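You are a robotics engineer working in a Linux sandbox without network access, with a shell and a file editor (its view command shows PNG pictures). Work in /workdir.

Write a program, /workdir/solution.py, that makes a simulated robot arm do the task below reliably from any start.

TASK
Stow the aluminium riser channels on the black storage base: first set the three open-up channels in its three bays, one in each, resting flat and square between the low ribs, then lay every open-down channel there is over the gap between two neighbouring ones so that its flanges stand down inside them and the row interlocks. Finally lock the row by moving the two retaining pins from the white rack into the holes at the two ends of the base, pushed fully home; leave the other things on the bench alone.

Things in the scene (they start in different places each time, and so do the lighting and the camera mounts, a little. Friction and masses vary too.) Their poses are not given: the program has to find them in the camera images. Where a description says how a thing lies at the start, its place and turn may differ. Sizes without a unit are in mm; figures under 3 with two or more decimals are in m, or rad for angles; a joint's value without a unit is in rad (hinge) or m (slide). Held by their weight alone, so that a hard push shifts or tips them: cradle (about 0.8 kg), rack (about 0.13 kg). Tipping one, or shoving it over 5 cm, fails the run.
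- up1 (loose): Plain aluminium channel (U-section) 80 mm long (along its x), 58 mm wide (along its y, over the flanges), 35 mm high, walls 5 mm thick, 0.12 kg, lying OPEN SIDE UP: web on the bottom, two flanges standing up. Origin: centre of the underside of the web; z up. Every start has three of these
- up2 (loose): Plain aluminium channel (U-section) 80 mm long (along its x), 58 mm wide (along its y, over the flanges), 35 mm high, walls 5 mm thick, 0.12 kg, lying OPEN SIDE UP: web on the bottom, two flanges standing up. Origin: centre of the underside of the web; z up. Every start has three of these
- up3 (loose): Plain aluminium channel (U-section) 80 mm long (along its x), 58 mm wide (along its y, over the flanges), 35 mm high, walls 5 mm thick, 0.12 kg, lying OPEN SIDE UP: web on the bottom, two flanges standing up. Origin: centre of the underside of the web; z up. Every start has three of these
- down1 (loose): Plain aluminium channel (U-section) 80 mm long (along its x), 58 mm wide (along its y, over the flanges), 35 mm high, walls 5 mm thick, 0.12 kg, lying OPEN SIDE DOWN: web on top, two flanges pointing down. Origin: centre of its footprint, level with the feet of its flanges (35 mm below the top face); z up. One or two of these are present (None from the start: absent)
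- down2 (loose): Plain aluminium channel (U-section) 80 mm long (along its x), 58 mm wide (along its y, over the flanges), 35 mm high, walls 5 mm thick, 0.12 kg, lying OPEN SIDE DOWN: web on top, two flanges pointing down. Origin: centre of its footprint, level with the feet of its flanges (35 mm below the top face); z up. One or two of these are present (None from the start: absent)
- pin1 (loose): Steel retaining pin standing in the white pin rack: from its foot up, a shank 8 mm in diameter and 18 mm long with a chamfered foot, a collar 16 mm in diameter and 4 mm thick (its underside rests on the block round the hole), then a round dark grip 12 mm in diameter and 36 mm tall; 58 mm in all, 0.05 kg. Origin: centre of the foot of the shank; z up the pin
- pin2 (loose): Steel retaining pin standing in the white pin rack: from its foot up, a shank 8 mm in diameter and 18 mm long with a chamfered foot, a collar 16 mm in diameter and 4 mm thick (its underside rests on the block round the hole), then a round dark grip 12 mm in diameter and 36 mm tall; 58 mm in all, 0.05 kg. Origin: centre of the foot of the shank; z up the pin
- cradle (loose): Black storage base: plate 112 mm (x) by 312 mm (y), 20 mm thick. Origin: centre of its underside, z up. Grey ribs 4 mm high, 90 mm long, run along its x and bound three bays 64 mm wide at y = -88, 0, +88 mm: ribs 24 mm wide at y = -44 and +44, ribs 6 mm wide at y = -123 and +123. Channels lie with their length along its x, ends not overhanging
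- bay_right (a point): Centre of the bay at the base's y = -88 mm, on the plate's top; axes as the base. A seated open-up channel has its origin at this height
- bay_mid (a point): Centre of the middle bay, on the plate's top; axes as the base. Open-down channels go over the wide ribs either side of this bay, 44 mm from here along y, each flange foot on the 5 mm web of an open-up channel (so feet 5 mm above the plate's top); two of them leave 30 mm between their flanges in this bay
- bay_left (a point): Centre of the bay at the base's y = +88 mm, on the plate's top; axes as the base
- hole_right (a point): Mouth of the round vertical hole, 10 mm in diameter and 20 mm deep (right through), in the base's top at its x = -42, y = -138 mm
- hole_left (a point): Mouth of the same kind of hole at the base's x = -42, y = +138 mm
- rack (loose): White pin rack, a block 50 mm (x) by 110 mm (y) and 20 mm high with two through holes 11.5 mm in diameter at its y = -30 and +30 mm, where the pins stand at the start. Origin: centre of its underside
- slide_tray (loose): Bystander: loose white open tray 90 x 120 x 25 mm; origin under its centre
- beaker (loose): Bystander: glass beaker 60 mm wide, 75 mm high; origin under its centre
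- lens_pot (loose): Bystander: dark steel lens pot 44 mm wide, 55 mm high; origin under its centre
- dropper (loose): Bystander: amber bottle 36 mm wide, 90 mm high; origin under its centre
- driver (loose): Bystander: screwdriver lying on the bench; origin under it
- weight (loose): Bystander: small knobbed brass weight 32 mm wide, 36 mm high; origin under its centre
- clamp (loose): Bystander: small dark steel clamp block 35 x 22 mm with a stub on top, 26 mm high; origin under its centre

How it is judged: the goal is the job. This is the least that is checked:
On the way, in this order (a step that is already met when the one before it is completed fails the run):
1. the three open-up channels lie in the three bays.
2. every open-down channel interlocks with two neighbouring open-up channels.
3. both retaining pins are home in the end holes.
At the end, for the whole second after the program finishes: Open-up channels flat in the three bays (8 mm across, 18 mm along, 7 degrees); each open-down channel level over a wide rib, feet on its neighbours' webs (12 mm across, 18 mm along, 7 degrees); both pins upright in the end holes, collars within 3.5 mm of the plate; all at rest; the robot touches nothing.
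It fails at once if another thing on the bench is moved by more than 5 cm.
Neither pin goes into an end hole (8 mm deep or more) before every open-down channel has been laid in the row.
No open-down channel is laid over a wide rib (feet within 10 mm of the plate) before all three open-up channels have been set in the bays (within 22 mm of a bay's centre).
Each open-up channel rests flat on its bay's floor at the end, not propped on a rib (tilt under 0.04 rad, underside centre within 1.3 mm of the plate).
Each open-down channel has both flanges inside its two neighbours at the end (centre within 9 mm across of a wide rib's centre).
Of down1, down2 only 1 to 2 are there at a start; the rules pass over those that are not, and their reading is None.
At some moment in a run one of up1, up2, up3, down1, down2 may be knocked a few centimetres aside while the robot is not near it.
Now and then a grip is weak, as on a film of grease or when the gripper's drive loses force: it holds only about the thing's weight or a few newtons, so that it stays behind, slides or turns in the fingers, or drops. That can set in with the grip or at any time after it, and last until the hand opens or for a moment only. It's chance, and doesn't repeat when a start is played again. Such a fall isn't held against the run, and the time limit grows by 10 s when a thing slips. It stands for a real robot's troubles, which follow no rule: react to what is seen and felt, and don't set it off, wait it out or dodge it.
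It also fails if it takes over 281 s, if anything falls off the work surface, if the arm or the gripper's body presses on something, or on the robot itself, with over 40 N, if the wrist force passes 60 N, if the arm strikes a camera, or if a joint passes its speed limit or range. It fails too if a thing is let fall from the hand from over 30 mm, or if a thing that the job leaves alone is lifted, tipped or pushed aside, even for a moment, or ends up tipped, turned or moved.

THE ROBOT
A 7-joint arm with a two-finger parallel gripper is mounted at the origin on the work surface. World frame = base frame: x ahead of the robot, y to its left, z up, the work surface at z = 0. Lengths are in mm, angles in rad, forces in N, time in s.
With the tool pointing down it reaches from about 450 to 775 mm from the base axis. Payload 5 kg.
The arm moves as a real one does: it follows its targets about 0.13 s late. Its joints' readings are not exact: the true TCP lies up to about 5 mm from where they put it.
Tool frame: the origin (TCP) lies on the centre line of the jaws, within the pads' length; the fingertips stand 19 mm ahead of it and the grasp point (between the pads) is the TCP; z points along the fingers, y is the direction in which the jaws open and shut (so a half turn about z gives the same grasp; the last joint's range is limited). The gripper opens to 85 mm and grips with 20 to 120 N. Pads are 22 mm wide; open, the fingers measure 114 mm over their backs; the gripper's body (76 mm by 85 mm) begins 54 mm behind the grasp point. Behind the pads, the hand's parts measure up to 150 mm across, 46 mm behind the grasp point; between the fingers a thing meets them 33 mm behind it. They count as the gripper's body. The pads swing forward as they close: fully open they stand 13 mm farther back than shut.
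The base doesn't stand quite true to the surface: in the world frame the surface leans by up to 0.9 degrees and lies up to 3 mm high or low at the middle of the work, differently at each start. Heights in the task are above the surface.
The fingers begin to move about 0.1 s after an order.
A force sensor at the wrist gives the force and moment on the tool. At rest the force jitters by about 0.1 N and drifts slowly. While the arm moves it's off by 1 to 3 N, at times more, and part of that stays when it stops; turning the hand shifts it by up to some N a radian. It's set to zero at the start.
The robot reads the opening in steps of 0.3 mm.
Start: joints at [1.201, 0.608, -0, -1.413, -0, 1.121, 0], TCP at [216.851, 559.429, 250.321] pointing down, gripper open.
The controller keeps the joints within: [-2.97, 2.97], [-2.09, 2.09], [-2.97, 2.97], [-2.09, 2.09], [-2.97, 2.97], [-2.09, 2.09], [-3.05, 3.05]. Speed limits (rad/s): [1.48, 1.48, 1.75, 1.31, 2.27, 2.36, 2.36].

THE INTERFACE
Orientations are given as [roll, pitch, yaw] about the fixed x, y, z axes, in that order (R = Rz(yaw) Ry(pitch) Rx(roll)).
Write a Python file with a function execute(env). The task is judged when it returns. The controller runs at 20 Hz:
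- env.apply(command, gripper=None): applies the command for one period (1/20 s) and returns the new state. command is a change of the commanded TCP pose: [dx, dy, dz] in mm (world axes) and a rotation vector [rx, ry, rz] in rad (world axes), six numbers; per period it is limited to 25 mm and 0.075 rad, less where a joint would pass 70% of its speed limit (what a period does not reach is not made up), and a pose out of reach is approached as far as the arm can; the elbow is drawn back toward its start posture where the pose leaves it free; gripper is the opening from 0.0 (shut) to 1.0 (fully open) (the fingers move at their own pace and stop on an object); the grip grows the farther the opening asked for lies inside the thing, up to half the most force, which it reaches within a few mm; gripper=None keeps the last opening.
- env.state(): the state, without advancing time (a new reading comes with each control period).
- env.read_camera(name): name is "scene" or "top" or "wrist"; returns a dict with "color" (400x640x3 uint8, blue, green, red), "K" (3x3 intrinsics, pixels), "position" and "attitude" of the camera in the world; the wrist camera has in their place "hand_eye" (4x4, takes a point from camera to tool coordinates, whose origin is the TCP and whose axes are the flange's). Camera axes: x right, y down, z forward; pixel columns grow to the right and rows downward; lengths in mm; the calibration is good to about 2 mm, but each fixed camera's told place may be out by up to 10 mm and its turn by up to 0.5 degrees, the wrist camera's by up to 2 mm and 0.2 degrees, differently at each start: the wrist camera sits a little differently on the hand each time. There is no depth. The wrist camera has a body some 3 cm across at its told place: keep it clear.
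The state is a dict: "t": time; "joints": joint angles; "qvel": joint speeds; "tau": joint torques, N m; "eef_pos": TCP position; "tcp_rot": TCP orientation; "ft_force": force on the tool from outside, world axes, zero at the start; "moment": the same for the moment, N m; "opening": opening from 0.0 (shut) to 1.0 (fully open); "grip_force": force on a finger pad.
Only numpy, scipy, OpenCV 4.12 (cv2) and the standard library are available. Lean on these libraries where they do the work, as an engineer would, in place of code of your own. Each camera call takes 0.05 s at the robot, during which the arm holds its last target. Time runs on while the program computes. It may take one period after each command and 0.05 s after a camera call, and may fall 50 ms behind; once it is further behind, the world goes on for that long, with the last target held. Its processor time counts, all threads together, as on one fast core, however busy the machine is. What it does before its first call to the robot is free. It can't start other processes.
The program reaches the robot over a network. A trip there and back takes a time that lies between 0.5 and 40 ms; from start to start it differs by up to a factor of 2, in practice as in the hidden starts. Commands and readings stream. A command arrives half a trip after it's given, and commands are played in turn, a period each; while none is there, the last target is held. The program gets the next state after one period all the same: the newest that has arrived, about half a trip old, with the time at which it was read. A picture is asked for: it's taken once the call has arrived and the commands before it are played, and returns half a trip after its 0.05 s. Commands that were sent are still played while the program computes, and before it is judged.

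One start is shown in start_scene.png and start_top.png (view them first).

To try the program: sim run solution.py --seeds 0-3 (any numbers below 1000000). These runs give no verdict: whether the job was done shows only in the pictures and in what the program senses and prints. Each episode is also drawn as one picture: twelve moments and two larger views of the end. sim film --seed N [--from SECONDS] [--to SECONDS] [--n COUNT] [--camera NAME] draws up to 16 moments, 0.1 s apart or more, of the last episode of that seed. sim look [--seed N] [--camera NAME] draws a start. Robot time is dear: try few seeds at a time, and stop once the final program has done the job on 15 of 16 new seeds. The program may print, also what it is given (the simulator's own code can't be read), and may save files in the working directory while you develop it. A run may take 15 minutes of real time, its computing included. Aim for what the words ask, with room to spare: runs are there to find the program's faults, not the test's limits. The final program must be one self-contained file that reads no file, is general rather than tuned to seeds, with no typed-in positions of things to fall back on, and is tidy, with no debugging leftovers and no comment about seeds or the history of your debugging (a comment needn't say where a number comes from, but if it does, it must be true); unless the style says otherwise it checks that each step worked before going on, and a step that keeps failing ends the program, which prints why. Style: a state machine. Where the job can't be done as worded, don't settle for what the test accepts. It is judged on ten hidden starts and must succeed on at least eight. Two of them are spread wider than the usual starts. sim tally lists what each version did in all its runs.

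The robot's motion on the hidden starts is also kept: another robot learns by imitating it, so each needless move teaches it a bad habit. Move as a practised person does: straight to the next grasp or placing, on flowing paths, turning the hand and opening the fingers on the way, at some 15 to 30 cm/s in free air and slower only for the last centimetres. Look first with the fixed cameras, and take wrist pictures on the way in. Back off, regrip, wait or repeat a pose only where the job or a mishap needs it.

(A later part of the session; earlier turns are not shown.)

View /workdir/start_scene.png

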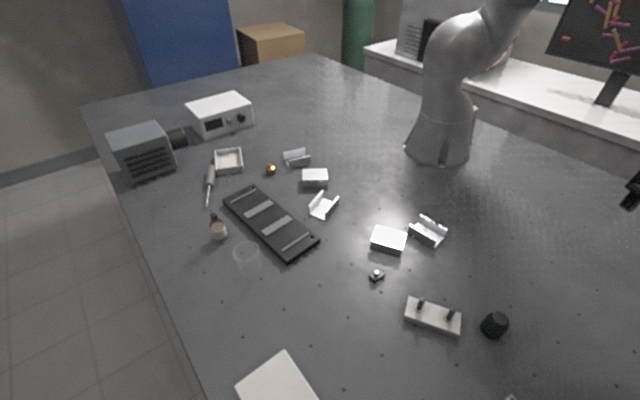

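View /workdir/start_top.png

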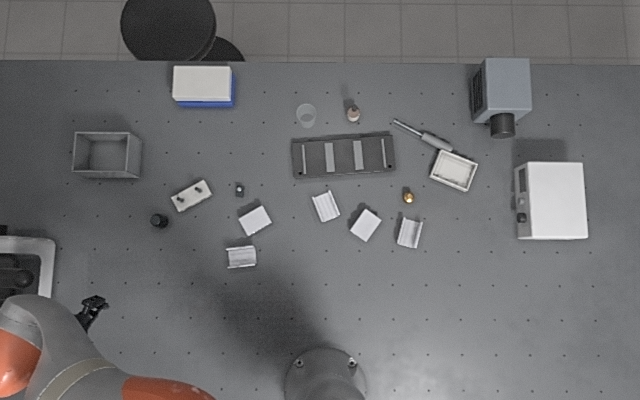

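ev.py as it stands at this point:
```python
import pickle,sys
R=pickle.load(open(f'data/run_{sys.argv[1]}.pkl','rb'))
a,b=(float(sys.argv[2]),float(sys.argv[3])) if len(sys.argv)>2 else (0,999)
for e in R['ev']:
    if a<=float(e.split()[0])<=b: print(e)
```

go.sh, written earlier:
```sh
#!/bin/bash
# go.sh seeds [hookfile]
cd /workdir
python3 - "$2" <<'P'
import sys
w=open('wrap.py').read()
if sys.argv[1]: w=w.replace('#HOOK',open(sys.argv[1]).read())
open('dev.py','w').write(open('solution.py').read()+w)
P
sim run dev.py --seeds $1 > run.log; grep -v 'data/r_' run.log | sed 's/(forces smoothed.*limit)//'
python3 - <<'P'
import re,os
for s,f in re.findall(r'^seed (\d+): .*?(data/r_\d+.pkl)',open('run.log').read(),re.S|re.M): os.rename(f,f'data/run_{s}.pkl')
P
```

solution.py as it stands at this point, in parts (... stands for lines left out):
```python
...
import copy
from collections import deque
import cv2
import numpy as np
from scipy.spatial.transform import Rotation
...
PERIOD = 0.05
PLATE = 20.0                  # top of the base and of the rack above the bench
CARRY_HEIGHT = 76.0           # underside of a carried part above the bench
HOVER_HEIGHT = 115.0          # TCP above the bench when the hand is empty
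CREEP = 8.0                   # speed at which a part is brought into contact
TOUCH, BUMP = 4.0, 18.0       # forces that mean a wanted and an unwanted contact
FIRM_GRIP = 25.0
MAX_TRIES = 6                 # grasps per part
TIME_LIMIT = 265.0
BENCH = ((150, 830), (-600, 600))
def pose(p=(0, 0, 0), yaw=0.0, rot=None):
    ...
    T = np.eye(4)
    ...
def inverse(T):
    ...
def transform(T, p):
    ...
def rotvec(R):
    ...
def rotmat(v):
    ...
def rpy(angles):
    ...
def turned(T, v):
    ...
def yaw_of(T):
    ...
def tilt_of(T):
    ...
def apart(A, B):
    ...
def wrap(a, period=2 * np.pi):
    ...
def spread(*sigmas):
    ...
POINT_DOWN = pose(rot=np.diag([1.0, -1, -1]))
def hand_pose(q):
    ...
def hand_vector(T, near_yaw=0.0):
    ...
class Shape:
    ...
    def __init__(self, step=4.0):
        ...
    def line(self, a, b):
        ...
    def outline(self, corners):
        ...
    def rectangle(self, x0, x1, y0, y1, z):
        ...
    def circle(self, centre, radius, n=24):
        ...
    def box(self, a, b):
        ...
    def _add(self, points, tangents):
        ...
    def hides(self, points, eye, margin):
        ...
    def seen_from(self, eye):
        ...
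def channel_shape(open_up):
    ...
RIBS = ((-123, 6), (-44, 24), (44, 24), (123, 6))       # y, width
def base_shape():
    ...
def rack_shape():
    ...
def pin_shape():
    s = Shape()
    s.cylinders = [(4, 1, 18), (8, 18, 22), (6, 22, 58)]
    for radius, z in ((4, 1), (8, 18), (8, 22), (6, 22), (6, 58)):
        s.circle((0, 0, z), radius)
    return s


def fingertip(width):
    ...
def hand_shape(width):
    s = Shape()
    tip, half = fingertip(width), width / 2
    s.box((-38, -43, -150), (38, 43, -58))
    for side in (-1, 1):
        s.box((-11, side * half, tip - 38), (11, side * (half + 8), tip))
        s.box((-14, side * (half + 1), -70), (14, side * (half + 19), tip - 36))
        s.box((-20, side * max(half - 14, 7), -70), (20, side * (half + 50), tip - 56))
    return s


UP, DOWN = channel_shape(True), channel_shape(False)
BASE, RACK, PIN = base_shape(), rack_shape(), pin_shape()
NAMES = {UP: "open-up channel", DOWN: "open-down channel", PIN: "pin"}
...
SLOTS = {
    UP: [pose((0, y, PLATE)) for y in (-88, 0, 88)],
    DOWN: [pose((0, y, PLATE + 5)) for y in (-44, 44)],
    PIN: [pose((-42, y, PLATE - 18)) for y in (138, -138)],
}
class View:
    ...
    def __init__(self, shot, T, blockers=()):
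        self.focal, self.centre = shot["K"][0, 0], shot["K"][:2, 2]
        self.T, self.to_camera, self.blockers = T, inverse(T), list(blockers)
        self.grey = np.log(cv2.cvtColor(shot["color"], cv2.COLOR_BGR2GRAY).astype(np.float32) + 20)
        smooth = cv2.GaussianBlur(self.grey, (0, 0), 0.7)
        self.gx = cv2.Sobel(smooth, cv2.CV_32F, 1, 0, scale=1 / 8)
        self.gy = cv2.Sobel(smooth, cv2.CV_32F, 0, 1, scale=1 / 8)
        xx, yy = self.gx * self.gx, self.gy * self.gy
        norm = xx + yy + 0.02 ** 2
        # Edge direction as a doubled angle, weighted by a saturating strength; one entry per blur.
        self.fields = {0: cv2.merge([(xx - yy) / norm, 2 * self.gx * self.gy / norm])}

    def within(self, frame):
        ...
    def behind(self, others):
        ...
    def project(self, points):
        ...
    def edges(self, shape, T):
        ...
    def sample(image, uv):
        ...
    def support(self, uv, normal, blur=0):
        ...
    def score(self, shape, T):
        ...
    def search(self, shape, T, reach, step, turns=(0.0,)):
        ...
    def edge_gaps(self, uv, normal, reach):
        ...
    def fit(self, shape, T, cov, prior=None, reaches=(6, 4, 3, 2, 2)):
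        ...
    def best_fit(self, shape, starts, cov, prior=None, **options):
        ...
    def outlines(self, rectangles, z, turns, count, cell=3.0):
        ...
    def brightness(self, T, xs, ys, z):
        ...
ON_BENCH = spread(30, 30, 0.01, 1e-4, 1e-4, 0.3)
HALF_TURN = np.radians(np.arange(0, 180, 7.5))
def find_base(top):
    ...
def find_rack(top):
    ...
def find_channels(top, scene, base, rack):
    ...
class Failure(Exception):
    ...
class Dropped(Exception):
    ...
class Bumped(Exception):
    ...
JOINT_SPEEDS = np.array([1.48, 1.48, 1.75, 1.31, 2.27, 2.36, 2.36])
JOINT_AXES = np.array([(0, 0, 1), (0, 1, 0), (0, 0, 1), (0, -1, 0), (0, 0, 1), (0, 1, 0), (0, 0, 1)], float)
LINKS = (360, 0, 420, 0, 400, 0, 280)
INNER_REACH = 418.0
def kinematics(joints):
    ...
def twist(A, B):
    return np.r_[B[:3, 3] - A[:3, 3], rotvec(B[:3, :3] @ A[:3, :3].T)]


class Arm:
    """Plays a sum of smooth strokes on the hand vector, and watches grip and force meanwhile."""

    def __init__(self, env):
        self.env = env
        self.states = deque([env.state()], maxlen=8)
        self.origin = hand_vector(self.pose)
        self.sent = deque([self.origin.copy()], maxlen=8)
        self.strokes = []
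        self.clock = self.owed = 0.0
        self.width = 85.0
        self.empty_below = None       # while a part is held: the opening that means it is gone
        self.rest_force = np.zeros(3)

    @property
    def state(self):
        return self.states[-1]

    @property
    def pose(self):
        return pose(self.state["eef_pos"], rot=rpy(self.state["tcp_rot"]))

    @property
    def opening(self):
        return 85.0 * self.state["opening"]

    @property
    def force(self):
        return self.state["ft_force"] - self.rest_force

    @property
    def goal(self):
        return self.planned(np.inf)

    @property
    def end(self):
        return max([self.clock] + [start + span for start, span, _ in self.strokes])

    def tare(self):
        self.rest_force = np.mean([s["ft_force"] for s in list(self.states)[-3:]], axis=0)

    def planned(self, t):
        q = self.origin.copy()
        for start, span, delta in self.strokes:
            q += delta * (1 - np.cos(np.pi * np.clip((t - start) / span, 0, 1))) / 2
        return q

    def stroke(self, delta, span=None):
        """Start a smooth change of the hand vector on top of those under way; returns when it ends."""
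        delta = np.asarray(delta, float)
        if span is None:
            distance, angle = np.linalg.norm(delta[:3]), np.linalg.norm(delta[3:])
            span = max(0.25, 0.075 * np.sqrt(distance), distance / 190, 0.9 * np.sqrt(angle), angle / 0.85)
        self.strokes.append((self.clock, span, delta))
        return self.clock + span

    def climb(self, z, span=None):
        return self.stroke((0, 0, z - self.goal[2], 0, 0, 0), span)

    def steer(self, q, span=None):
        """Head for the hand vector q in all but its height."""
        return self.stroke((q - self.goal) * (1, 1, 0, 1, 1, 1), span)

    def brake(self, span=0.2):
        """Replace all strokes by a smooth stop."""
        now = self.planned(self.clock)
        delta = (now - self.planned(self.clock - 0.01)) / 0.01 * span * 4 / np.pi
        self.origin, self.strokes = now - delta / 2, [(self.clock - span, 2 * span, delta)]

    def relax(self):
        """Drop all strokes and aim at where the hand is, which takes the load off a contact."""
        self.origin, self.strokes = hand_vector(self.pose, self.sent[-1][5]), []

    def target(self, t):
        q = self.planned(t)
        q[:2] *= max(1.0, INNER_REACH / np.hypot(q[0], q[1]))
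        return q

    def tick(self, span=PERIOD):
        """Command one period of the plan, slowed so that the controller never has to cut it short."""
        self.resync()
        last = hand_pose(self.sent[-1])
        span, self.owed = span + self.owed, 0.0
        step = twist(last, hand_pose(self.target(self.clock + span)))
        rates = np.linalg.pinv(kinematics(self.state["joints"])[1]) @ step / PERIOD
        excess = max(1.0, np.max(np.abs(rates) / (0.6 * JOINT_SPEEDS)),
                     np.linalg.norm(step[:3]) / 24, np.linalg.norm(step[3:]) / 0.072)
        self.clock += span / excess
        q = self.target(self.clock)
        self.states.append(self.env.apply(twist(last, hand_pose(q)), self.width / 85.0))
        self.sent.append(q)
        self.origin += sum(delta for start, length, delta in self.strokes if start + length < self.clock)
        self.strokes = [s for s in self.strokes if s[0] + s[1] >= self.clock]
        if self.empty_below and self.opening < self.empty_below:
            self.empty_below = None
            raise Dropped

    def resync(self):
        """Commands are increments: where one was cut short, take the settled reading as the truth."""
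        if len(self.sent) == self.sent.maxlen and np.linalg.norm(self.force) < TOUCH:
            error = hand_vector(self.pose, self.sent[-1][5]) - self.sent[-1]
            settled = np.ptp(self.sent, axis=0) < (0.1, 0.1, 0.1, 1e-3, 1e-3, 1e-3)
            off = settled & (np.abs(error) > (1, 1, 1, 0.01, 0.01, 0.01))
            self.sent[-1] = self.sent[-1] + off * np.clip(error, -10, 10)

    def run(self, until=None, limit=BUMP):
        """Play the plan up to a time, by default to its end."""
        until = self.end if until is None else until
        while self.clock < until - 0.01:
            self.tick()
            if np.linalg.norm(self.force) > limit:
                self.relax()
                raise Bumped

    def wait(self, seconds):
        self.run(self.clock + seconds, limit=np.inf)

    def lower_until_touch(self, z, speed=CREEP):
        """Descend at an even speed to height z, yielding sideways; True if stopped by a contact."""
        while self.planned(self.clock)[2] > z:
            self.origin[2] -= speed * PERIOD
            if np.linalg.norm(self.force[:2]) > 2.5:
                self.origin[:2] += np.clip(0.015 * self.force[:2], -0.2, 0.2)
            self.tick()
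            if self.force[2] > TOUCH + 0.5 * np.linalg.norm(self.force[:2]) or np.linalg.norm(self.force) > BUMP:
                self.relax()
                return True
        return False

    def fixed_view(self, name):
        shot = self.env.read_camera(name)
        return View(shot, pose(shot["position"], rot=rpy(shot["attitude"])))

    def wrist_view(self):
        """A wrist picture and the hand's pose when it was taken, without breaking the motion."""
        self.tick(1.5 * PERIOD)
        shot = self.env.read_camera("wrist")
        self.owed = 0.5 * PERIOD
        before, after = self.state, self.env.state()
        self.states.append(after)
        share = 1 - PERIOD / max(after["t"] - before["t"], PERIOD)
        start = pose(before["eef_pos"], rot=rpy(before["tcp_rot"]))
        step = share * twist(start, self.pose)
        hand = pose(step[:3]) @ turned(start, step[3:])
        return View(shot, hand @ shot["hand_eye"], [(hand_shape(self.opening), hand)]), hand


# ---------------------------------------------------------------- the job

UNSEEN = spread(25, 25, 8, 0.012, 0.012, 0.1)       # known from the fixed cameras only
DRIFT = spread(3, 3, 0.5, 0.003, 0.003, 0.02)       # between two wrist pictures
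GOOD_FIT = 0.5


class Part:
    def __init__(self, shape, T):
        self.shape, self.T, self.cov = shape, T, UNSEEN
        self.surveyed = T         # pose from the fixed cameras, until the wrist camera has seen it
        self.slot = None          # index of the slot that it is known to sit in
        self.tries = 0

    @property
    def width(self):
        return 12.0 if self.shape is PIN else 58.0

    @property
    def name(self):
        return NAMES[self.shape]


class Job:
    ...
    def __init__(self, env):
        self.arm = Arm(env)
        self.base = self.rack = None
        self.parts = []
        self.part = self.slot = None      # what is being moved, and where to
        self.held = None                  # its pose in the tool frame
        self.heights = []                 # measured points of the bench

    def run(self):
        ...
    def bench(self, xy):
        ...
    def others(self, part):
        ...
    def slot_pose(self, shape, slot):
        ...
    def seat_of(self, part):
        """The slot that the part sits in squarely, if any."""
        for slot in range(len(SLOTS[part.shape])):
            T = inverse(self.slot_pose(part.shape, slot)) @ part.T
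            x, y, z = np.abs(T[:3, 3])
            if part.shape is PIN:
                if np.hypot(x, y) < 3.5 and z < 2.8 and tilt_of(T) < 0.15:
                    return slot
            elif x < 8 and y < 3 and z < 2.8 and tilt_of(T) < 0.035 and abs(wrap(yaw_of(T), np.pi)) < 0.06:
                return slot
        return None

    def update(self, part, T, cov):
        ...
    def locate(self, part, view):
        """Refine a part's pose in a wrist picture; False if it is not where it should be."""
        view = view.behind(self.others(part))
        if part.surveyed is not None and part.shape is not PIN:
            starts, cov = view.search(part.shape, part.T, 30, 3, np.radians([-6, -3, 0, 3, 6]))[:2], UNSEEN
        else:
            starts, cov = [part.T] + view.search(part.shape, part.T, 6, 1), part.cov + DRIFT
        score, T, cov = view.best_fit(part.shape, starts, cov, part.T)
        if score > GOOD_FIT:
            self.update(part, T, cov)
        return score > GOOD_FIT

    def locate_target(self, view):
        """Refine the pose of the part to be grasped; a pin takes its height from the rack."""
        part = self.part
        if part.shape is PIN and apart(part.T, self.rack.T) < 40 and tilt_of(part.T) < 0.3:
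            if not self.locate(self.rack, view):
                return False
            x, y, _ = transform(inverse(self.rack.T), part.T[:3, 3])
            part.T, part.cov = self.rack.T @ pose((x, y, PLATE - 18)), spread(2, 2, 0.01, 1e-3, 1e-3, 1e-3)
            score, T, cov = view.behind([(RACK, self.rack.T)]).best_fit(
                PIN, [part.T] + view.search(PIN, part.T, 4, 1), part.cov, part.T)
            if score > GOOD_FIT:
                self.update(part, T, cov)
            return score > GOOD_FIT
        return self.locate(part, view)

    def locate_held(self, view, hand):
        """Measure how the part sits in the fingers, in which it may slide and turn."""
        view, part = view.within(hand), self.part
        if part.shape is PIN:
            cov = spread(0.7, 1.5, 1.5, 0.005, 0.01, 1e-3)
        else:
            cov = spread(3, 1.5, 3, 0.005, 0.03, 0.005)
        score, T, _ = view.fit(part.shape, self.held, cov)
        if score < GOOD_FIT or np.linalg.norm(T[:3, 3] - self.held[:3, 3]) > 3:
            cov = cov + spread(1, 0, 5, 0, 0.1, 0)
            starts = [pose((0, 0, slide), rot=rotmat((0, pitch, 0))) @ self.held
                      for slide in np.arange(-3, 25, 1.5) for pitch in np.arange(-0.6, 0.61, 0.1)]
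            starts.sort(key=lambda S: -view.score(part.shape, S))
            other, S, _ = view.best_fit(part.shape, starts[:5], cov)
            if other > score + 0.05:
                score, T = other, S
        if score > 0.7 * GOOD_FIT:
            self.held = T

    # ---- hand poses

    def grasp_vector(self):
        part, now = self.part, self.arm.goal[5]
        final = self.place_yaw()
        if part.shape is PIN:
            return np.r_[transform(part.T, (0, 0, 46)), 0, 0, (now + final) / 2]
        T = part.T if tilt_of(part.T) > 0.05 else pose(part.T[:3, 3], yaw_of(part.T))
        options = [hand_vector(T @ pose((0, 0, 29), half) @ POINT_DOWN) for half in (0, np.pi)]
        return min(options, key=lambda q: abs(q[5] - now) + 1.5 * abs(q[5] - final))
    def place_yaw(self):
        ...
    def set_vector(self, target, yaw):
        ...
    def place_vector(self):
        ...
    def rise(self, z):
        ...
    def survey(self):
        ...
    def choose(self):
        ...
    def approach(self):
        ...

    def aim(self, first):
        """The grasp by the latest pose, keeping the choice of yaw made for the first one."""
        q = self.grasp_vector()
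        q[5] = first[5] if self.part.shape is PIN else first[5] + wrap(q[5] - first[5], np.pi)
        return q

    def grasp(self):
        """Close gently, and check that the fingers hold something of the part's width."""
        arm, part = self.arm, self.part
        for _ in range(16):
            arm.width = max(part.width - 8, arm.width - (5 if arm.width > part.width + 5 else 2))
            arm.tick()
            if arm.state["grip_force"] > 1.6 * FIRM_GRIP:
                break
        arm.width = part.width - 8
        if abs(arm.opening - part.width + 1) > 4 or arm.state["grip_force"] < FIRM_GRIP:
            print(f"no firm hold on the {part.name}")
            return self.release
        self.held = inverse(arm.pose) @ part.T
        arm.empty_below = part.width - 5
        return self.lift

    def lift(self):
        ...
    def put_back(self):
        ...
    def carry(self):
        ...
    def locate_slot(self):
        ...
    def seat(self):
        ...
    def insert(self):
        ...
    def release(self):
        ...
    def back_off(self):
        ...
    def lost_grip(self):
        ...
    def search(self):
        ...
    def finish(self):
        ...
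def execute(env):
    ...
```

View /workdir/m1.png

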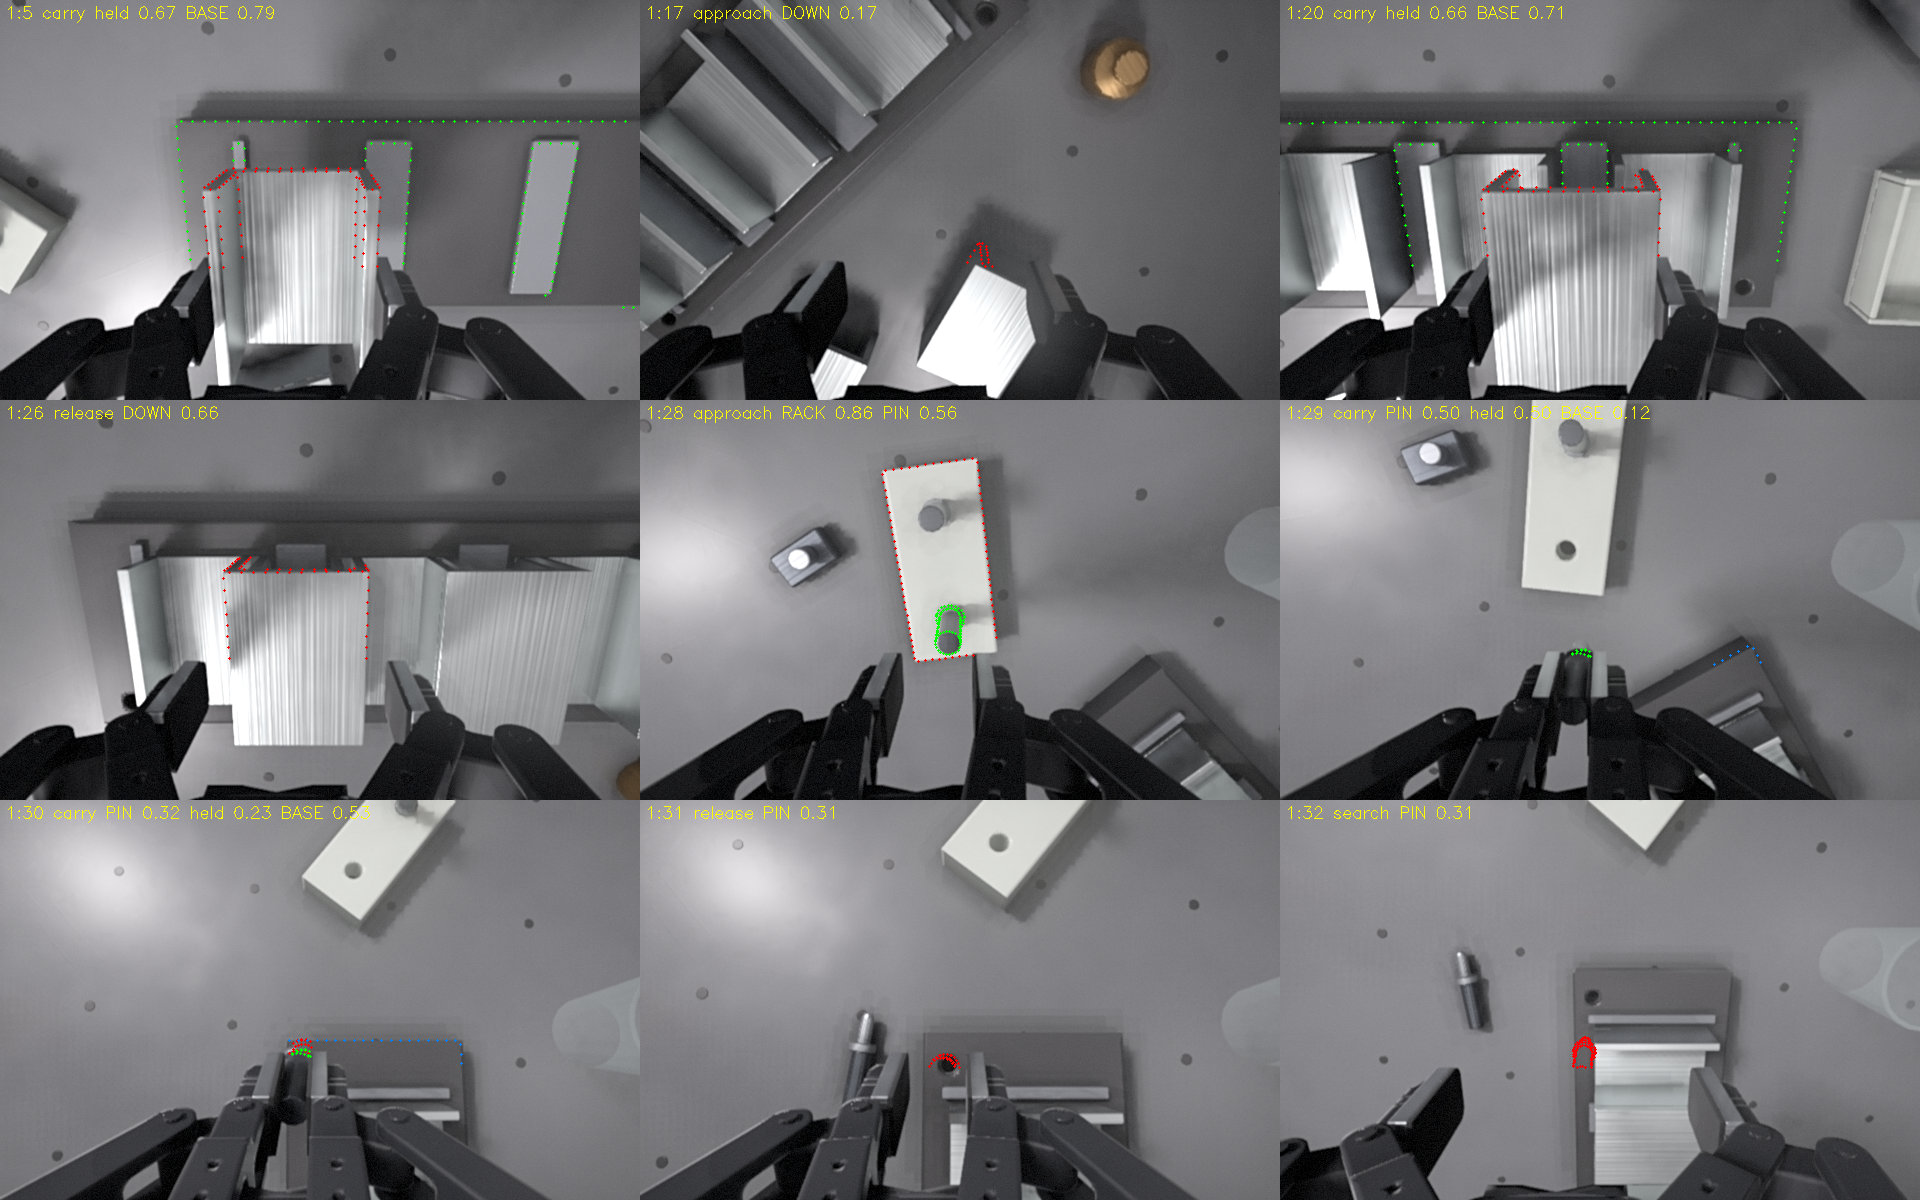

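```bash
cd /workdir; python3 - <<'E'
s=open('solution.py').read()
s=s.replace("""    s.box((-38, -43, -150), (38, 43, -58))
""","""    s.box((-38, -43, -150), (38, 43, -87))
""")
open('solution.py','w').write(s)
E
cat > t5.py <<'E'
from solution import *
import pickle
R=pickle.load(open('data/run_1.pkl','rb'))
def V(S): return View(S['shot'],S['hand']@S['shot']['hand_eye'],[(hand_shape(S['opening']),S['hand'])])
ims=[]
for i in (5,26,28,29):
    S=R['shots'][i];K=S['shot']['K'];H=S['shot']['hand_eye']
    u,v=np.meshgrid(np.arange(640),np.arange(400));P=np.c_[(u.ravel()-K[0,2])/K[0,0],(v.ravel()-K[1,2])/K[0,0],np.ones(u.size)]*250
    m=hand_shape(S['opening']).hides(transform(H,P),H[:3,3],.8).reshape(400,640).astype(np.uint8)
    im=S['shot']['color'].copy();cv2.drawContours(im,cv2.findContours(m,cv2.RETR_LIST,1)[0],-1,(0,255,0));ims.append(im[200:])
top=np.vstack([np.hstack(ims[:2]),np.hstack(ims[2:])])
def crop(v,S,T,c,r=40):
    im=cv2.resize(S['shot']['color'],None,fx=4,fy=4,interpolation=cv2.INTER_CUBIC);raw=im.copy()
    _,uv,n=v.edges(PIN,T);s=v.support(uv[None],n)[0]
    for u,k in zip(uv,s): cv2.circle(im,tuple(np.round((u+.5)*4-.5).astype(int)),1,(0,255,0) if k>.5 else (0,0,255),-1)
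    x,y=np.round(c).astype(int)*4
    return np.vstack([a[y-200:y+200,x-160:x+160] for a in(raw,im)])
out=[]
for i in (29,30):
    S=R['shots'][i];v=V(S).within(S['hand'])
    G=pose((0,-1.7,46),.3)@POINT_DOWN
    sc,T,_=v.fit(PIN,G,spread(.7,.5,1.5,.005,.01,1e-3));print(sc,T[:3,3],np.degrees(rotvec(T[:3,:3]@G[:3,:3].T)));out.append(crop(v,S,T,v.project(transform(T,(0,0,40)))))
S=R['shots'][28];v=V(S);T=pose((569.2,218.2,6.5));out.append(crop(v,S,T,v.project(transform(T,(0,0,40)))))
S=R['shots'][32];v=V(S)
L=pose((520,90,2+9.),rot=rpy((0,np.pi/2+.055,0)))
sc,T,_=v.best_fit(PIN,v.search(PIN,L,90,3,np.radians(np.arange(0,360,10)))[:5],UNSEEN);print(sc,T[:3,3],T[:3,2]);out.append(crop(v,S,T,v.project(transform(T,(0,0,30)))))
cv2.imwrite('m1.png',np.vstack([top,np.hstack(out)]))
E
python3 t5.py
```

View /workdir/m1.png

```text
0.20207051932811737 [ 0.2980628  -1.71766987 46.65099053] [-2.67173241e-03 -1.16690359e-01 -1.11311661e-06]
0.11704786121845245 [ 0.15551149 -1.72834159 46.60619614] [-1.81396355e-02 -1.25702621e-01  1.34163020e-05]
0.3496205806732178 [460.45123855  97.13732535  12.39551327] [ 0.33739271 -0.93974733 -0.05514641]
```

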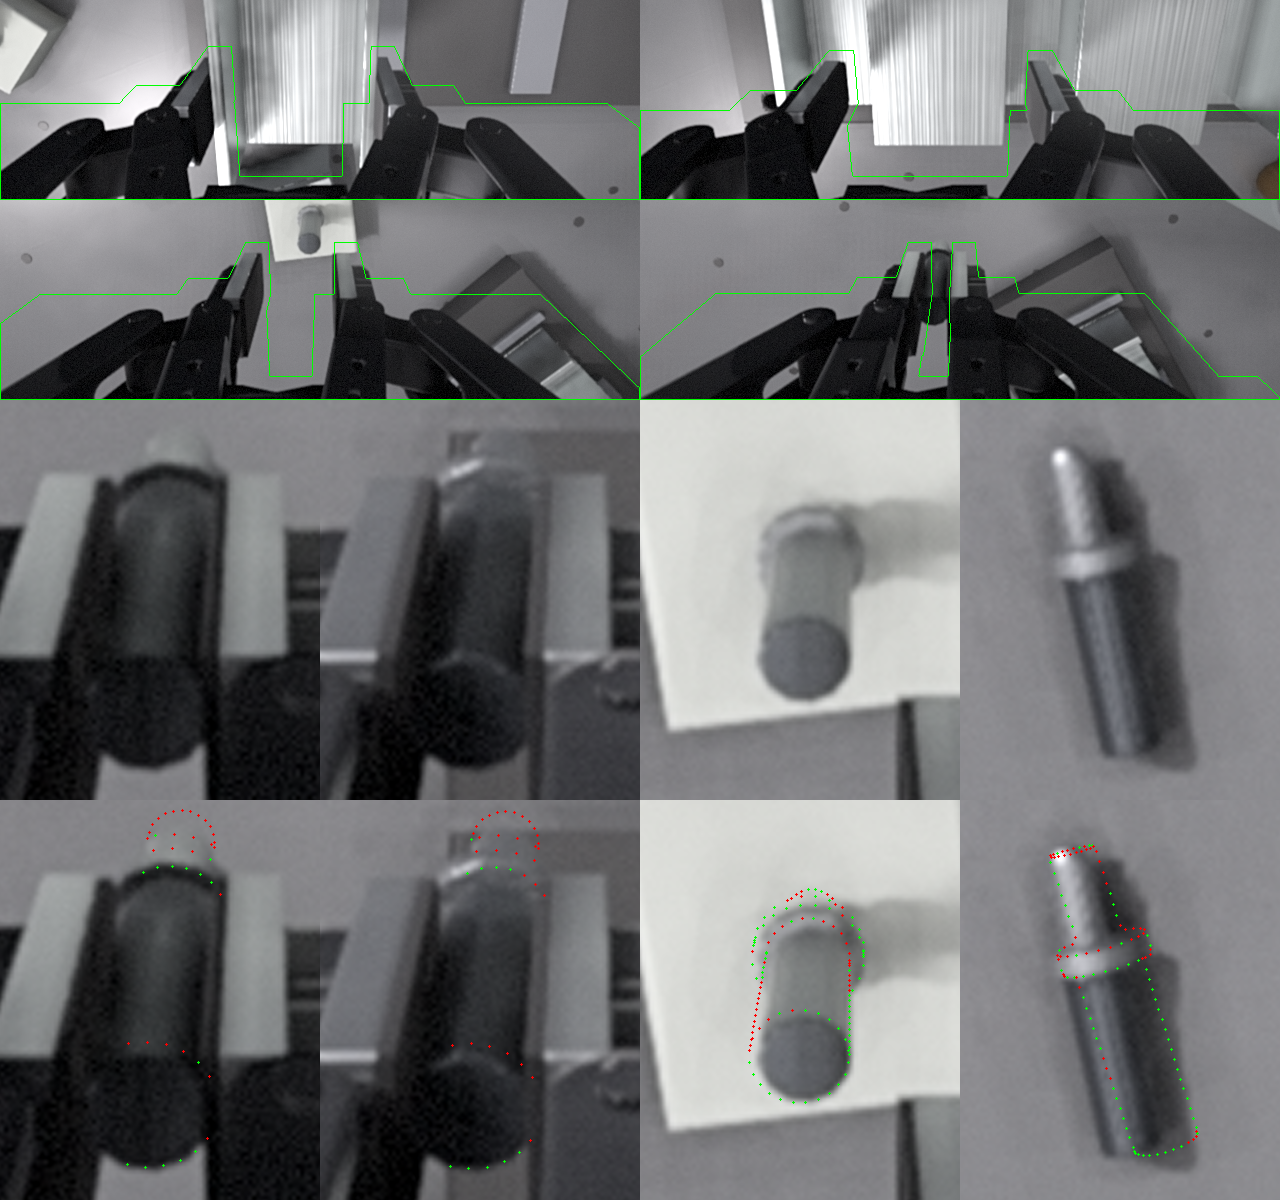

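```bash
cd /workdir; cat > ed.py <<'E'
def edit(pairs):
    s=open('solution.py').read()
    for a,b in pairs:
        assert s.count(a)==1,(s.count(a),a)
        s=s.replace(a,b)
    open('solution.py','w').write(s)
def between(a,b,new):
    s=open('solution.py').read()
    assert s.count(a)==1,(s.count(a),a)
    i=s.index(a);j=s.index(b,i+1)
    open('solution.py','w').write(s[:i]+new+s[j:])
E
python3 - <<'E'
from ed import *
between("        self.grey = np.log(","        xx, yy","""        grey = cv2.cvtColor(shot["color"], cv2.COLOR_BGR2GRAY).astype(np.float32) + 20
        self.grey = np.log(grey)
        smooth, level = cv2.GaussianBlur(grey, (0, 0), 0.7), cv2.blur(grey, (11, 11))
        self.gx = cv2.Sobel(smooth, cv2.CV_32F, 1, 0, scale=1 / 8) / level
        self.gy = cv2.Sobel(smooth, cv2.CV_32F, 0, 1, scale=1 / 8) / level
""")
edit([("(4, 1, 18), (8","(4, 4, 18), (8"),("((4, 1), (8, 18)","((2, 0), (8, 18)"),
("""        if part.shape is PIN:
            cov = spread(0.7, 1.5, 1.5, 0.005, 0.01, 1e-3)
        else:
            cov = spread(3, 1.5, 3, 0.005, 0.03, 0.005)
""","""        if part.shape is PIN:
            return self.locate_held_pin(view)
        cov = spread(3, 1.5, 3, 0.005, 0.03, 0.005)
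"""),
("""            self.held = T

""","""            self.held = T
            if score > GOOD_FIT:
                self.jaw_offsets.append(T[1, 3])

    def locate_held_pin(self, view):
        \"\"\"A pin hangs below the pads, so a weak grip lets it slide along its length.\"\"\"
        slides = [pose((0, 0, slide)) @ self.held for slide in np.arange(-6, 28, 0.5)]
        scores = np.array([view.score(PIN, T) for T in slides])
        if scores.max() > scores[8:17].max() + 0.08:
            self.held = slides[scores.argmax()]

"""),
("""        self.heights = []  ""","""        self.jaw_offsets = [0.0]          # where the wrist camera sees the middle of the jaws
        self.heights = []  """),
("""        self.held = inverse(arm.pose) @ part.T
""","""        self.held = inverse(arm.pose) @ part.T
        self.held[1, 3] = np.median(self.jaw_offsets)
"""),
("""        return q

    def grasp(self):""","""        return q - np.r_[np.median(self.jaw_offsets) * hand_pose(q)[:3, 1], 0, 0, 0]

    def grasp(self):"""),
("""        if score > GOOD_FIT:
            self.update(part, T, cov)
        return score > GOOD_FIT

    def locate_t""","""        if score > part.good_fit:
            self.update(part, T, cov)
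        return score > part.good_fit

    def locate_t"""),
("""            if score > GOOD_FIT:
                self.update(part, T, cov)
            return score > GOOD_FIT
""","""            if score > part.good_fit:
                self.update(part, T, cov)
            return score > part.good_fit
"""),
("""    @property
    def name(self):""","""    @property
    def good_fit(self):
        return 0.3 if self.shape is PIN else GOOD_FIT

    @property
    def name(self):"""),
])
E
time ./go.sh 1-4; python3 ev.py 1 33
```

```text
seed 1: ran (54.92 s, 1.31 s of it while the program computed)
  peaks : {'wrist_N': 30.4, 'joint_speed': 0.59}
  printed:
    43.6 the grip on the pin is weak
    53.5 all channels are stowed and both pins are home
seed 2: ran (77.63 s, 1.11 s of it while the program computed)
  peaks : {'wrist_N': 28.72, 'joint_speed': 0.6}
  printed:
    62.8 the grip on the pin is weak
    76.2 stopped: the pin was not placed in 6 tries
seed 3: ran (47.29 s, 0.78 s of it while the program computed)
  peaks : {'wrist_N': 29.94, 'joint_speed': 0.61}
  printed:
    45.9 all channels are stowed and both pins are home
seed 4: ran (51.33 s, 1.75 s of it while the program computed)
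  peaks : {'wrist_N': 29.81, 'joint_speed': 0.65}
  printed:
    42.5 the pin stuck before it was home
    45.8 the pin stuck before it was home
    49.9 all channels are stowed and both pins are home
seed 1 drawn, picture: /workdir/pics/film_27_1.png
seed 2 drawn, picture: /workdir/pics/film_27_2.png
seed 3 drawn, picture: /workdir/pics/film_27_3.png
seed 4 drawn, picture: /workdir/pics/film_27_4.png
4 run

real	2m34.117s
user	0m0.074s
sys	0m0.014s
Traceback (most recent call last):
  File "/workdir/ev.py", line 3, in <module>
    a,b=(float(sys.argv[2]),float(sys.argv[3])) if len(sys.argv)>2 else (0,999)
                                  ~~~~~~~~^^^
IndexError: list index out of range
```

```bash
cd /workdir; python3 ev.py 1 33 99; echo; python3 ev.py 2 33 66; echo; python3 ev.py 4 35 99
```

View /workdir/pics/film_27_1.png

```text
33.08    lower True dz=-1.3 F=[-1.3 -0.7  8.8]
33.08 release
33.68    #26 DOWN 0.71 n=80 610.8 -4.8 26.2 | -0.0 -0.8 -172.1
33.68    seat 1 -0.3 44.5 23.6 | 0.1 -0.6 179.9
33.68 choose
33.68 approach
34.44    #27 RACK 0.83 n=61 582.5 245.7 4.1 | 0.1 -0.2 150.3
34.44    #27 PIN 0.52 n=94 567.4 220.6 6.2 | 0.1 -0.2 150.3
35.04    #28 RACK 0.87 n=75 583.8 243.1 4.2 | 0.0 -0.2 149.7
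35.04    #28 PIN 0.57 n=94 569.3 218.0 6.2 | 0.0 -0.2 149.7
35.59 grasp
35.94 lift
36.34 carry
36.85    held 0.19 -0.1 1.9 -46.2 | 0.1 -0.2 96.8  d=[0. 0. 0.]
36.85    #29 BASE 0.57 n=17 617.1 -51.0 2.6 | 0.2 0.2 8.1
37.55    held 0.16 -0.1 1.9 -46.2 | 0.1 -0.2 96.8  d=[0. 0. 0.]
37.55    #30 BASE 0.69 n=91 618.5 -51.2 2.5 | 0.2 0.2 8.1
38.00 insert
39.00    lower False dz=13.9 F=[-0.1  0.5 -0.2]
39.45    lower False dz=5.1 F=[-0.9  1.  -0.5]
39.75    lower True dz=0.9 F=[-3.7  0.4 17.8]
39.75 release
40.41    #31 PIN 0.59 n=107 557.7 77.5 5.8 | 0.2 -0.1 -165.0
40.41    seat 0 -42.0 136.0 2.7 | 0.4 0.1 -173.2
40.41 choose
40.41 approach
41.81    #32 RACK 0.85 n=67 583.8 244.0 4.1 | 0.1 -0.2 149.7
41.81    #32 PIN 0.63 n=94 599.6 269.7 6.1 | 0.1 -0.2 149.7
42.41    #33 RACK 0.83 n=64 584.3 244.8 4.0 | 0.1 -0.2 149.7
42.41    #33 PIN 0.66 n=94 600.3 270.7 5.9 | 0.1 -0.2 149.7
42.96 grasp
43.31 lift
43.56 !! the grip on the pin is weak
43.56 put_back
43.67    held 0.34 -0.2 1.9 -46.2 | 0.1 -0.2 141.6  d=[0. 0. 0.]
44.72    lower False dz=0.5 F=[-0.  -0.4  0.5]
44.72 release
45.37    #35 PIN 0.66 n=107 598.6 270.6 4.2 | 0.2 -1.0 149.7
45.37    seat None 25.8 321.4 0.8 | 0.2 -0.7 141.6
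45.37 approach
45.83    #36 RACK 0.83 n=66 584.7 245.0 3.9 | 0.1 -0.2 149.7
45.83    #36 PIN 0.63 n=94 600.4 270.5 5.9 | 0.1 -0.2 149.7
46.48    #37 RACK 0.86 n=72 585.7 245.1 3.7 | 0.1 -0.2 149.7
46.48    #37 PIN 0.61 n=94 601.3 270.2 5.7 | 0.1 -0.2 149.7
47.02 grasp
47.38 lift
47.77 carry
49.78    held 0.10 -0.2 1.9 -46.2 | 0.1 -0.2 -173.4  d=[0. 0. 0.]
49.78    #38 BASE 0.78 n=114 620.9 -50.8 2.7 | 0.1 0.2 7.9
50.49    held 0.19 -0.2 1.9 -46.2 | 0.1 -0.2 -173.4  d=[0. 0. 0.]
50.49    #39 BASE 0.81 n=84 621.5 -49.3 2.8 | 0.1 0.2 7.8
51.06 insert
52.06    lower False dz=14.0 F=[ 0.2 -0.5 -1.2]
52.51    lower False dz=5.1 F=[ 0.1 -0.5 -0.5]
52.76    lower True dz=1.3 F=[-0.6  0.1  6.8]
52.76 release
53.42    #40 PIN 0.59 n=107 598.5 -190.0 5.9 | -0.5 -0.4 104.4
53.42    seat 1 -41.8 -136.4 3.0 | -0.7 -0.3 96.6
53.42 choose
53.42 finish
53.52 !! all channels are stowed and both pins are home

33.47    #26 DOWN 0.71 n=83 609.6 -24.1 27.2 | 0.5 0.1 -6.8
33.47    seat 1 -0.4 43.9 25.9 | 0.1 0.1 0.1
33.47 choose
33.47 approach
34.27    #27 RACK 0.83 n=62 587.4 238.8 7.0 | 0.1 -0.3 141.6
34.27    #27 PIN 0.50 n=96 569.4 214.9 9.0 | 0.1 -0.3 141.6
34.88    #28 RACK 0.87 n=75 587.2 238.9 6.2 | -0.2 -0.3 141.3
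34.88    #28 PIN 0.63 n=94 568.8 215.8 8.1 | -0.2 -0.3 141.3
35.43 grasp
35.78 lift
36.18 carry
36.70    held 0.16 0.1 0.3 -46.2 | -0.2 -0.3 103.2  d=[0. 0. 0.]
36.70    #29 BASE 0.75 n=49 606.0 -71.0 1.1 | 0.5 -0.0 -6.6
37.41    held 0.28 0.1 0.3 -46.2 | -0.2 -0.3 103.2  d=[0. 0. 0.]
37.41    #30 BASE 0.76 n=97 604.7 -69.4 1.2 | 0.5 -0.1 -7.0
37.91 insert
38.91    lower False dz=14.0 F=[ 0.1  0.3 -0.5]
39.36    lower False dz=5.2 F=[ 0.3 -0.4 -0.3]
39.56    lower True dz=1.9 F=[-4.3 -0.3 18.9]
39.56 release
40.22    #31 PIN 0.52 n=106 579.6 71.3 5.9 | 0.4 0.1 -173.8
40.22    seat 0 -42.0 136.6 3.5 | 0.9 -0.1 -166.8
40.22 choose
40.22 approach
41.63    #32 RACK 0.85 n=63 587.4 241.5 6.1 | -0.3 -0.4 140.6
41.63    #32 PIN 0.59 n=94 606.7 264.7 8.3 | -0.3 -0.4 140.6
42.24    #33 RACK 0.85 n=63 586.9 240.8 6.1 | -0.3 -0.4 141.3
42.24    #33 PIN 0.61 n=94 605.9 263.9 8.2 | -0.3 -0.4 141.3
42.79 grasp
43.14 lift
43.54 carry
45.60    held 0.04 -0.2 0.3 -46.2 | -0.3 -0.4 148.2  d=[0. 0. 0.]
45.60    #34 BASE 0.74 n=99 604.8 -67.2 1.2 | 0.5 -0.1 -7.1
46.32    held 0.13 -0.2 0.3 -46.2 | -0.3 -0.4 148.2  d=[0. 0. 0.]
46.32    #35 BASE 0.77 n=86 604.9 -66.9 1.0 | 0.6 -0.1 -7.0
46.77 insert
47.77    lower False dz=14.0 F=[0.2 0.1 0.3]
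48.22    lower False dz=5.3 F=[ 0.7 -0.1  0. ]
49.02    lower False dz=-3.1 F=[1.  0.3 1.5]
49.02 release
49.67    #36 PIN 0.70 n=107 547.1 -196.1 -2.0 | -0.4 -0.7 51.2
49.67    seat None -41.6 -135.4 -1.6 | -0.6 -0.2 58.2
49.67 approach
49.78    #37 PIN 0.69 n=107 547.0 -196.1 -2.3 | -0.4 -0.8 51.2
50.10    #38 PIN 0.67 n=107 546.9 -196.6 -2.6 | -0.3 -0.9 51.2
50.70 grasp
51.05 lift
51.45 carry
51.56    held 0.07 -0.5 0.3 -46.2 | -0.3 -0.9 148.2  d=[0. 0. 0.]
51.56    #39 BASE 0.78 n=72 605.8 -66.7 1.2 | 0.5 -0.0 -7.1
52.03    held 0.11 -0.5 0.3 -46.2 | -0.3 -0.9 148.2  d=[0. 0. 0.]
52.03    #40 BASE 0.80 n=79 605.5 -66.9 1.1 | 0.6 0.0 -7.1
52.54 insert
53.54    lower False dz=14.0 F=[-0.1  0.1 -1.9]
53.99    lower False dz=5.3 F=[1.  2.6 0.2]
54.79    lower False dz=-3.2 F=[ 0.6  2.2 -0.2]
54.79 release
55.46    #41 PIN 0.71 n=107 547.4 -196.9 -1.6 | -0.4 -0.7 51.1
55.46    seat None -41.5 -136.2 -1.4 | -0.7 -0.3 58.2
55.46 approach
55.57    #42 PIN 0.72 n=107 547.1 -197.4 -2.0 | -0.3 -0.8 51.1
55.88    #43 PIN 0.69 n=107 547.2 -197.6 -2.4 | -0.3 -0.9 51.1
56.48 grasp
56.83 lift
57.23 carry
57.34    held 0.26 -0.5 0.3 -46.1 | -0.3 -0.9 148.3  d=[0. 0. 0.]
57.34    #44 BASE 0.77 n=71 606.3 -66.4 1.4 | 0.5 -0.0 -7.0
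57.80    held 0.25 -0.5 0.3 -46.1 | -0.3 -0.9 148.3  d=[0. 0. 0.]
57.80    #45 BASE 0.81 n=81 605.6 -67.1 1.4 | 0.5 0.0 -7.2
58.30 insert
59.30    lower False dz=14.0 F=[-0.3  0.5 -0.5]
59.75    lower False dz=5.3 F=[1.6 3.3 0.3]
60.55    lower False dz=-3.2 F=[ 1.1  1.8 -0. ]
60.55 release
61.21    #46 PIN 0.70 n=107 547.3 -197.3 -1.5 | -0.3 -1.1 51.0
61.21    seat None -41.4 -136.5 -1.7 | -0.5 -0.6 58.3
61.21 approach
61.33    #47 PIN 0.71 n=107 547.3 -197.0 -1.9 | -0.3 -1.1 51.0
61.63    #48 PIN 0.69 n=107 547.2 -197.5 -2.2 | -0.3 -1.1 51.0
62.23 grasp
62.58 lift
62.83 !! the grip on the pin is weak
62.83 put_back
62.94    held 0.56 -0.6 0.3 -51.1 | -0.3 -1.1 148.3  d=[0. 0. 5.]
63.99    lower False dz=-5.6 F=[0.1 0.1 0.8]
63.99 release
64.66    #50 PIN 0.73 n=107 547.0 -195.4 -3.3 | -0.5 -0.6 51.0
64.66    seat None -41.9 -134.8 -3.5 | -0.7 -0.2 58.3
64.66 approach
64.77    #51 PIN 0.72 n=107 546.8 -196.0 -3.5 | -0.4 -0.7 51.0
65.08    #52 PIN 0.69 n=107 546.8 -196.3 -3.8 | -0.3 -0.7 51.0
65.67 grasp

35.96    #27 RACK 0.80 n=61 606.2 217.7 6.1 | -0.1 -0.5 163.2
35.96    #27 PIN 0.56 n=94 615.3 245.6 8.2 | -0.1 -0.5 163.2
36.57    #28 RACK 0.84 n=72 606.2 218.1 5.8 | -0.2 -0.6 163.1
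36.57    #28 PIN 0.66 n=94 615.7 247.1 7.9 | -0.2 -0.6 163.1
37.12 grasp
37.47 lift
37.87 carry
39.77    held 0.16 -0.5 0.1 -46.2 | -0.2 -0.6 170.0  d=[0. 0. 0.]
39.77    #29 BASE 0.67 n=126 674.7 -63.3 3.3 | -0.0 0.2 -7.2
40.49    held 0.24 -0.5 0.1 -46.2 | -0.2 -0.6 170.0  d=[0. 0. 0.]
40.49    #30 BASE 0.79 n=82 675.0 -63.6 3.4 | -0.1 0.1 -7.0
40.99 insert
41.99    lower False dz=14.0 F=[-0.5 -1.6  0.8]
42.44    lower False dz=5.3 F=[-0.2 -2.3  0.2]
42.54    lower True dz=3.2 F=[-3.1 -1.1 20.1]
42.54 !! the pin stuck before it was home
42.54 back_off
43.19 carry
43.30    held 0.26 -0.5 0.1 -46.2 | -0.2 -0.6 170.0  d=[0. 0. 0.]
43.30    #31 BASE 0.78 n=84 675.2 -63.8 3.5 | -0.1 0.1 -7.1
43.76    held 0.20 -0.5 0.1 -46.2 | -0.2 -0.6 170.0  d=[0. 0. 0.]
43.76    #32 BASE 0.80 n=82 675.3 -63.9 3.6 | -0.1 0.1 -7.1
44.26 insert
45.26    lower False dz=14.0 F=[-0.9 -2.2  0.2]
45.71    lower False dz=5.3 F=[-0.7 -2.2  0.7]
45.81    lower True dz=3.1 F=[-2.4 -2.1 14.3]
45.81 !! the pin stuck before it was home
45.81 back_off
46.46 carry
46.57    held 0.24 -0.5 0.1 -46.2 | -0.2 -0.6 170.0  d=[0. 0. 0.]
46.57    #33 BASE 0.81 n=82 675.2 -64.0 3.6 | -0.2 0.1 -7.1
47.07    held 0.18 -0.5 0.1 -46.2 | -0.2 -0.6 170.0  d=[0. 0. 0.]
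47.07    #34 BASE 0.79 n=82 675.2 -64.1 3.7 | -0.2 0.1 -7.1
47.57 insert
48.57    lower False dz=14.0 F=[-0.4 -1.   0.3]
49.02    lower False dz=5.3 F=[-0.8 -1.7  0.1]
49.17    lower True dz=2.6 F=[-6.2  0.6 24.4]
49.17 release
49.83    #35 PIN 0.61 n=107 617.1 -194.9 8.6 | -0.2 -0.6 72.9
49.83    seat 1 -41.5 -137.0 4.4 | -0.3 -0.8 80.0
49.83 choose
49.83 finish
49.92 !! all channels are stowed and both pins are home
```

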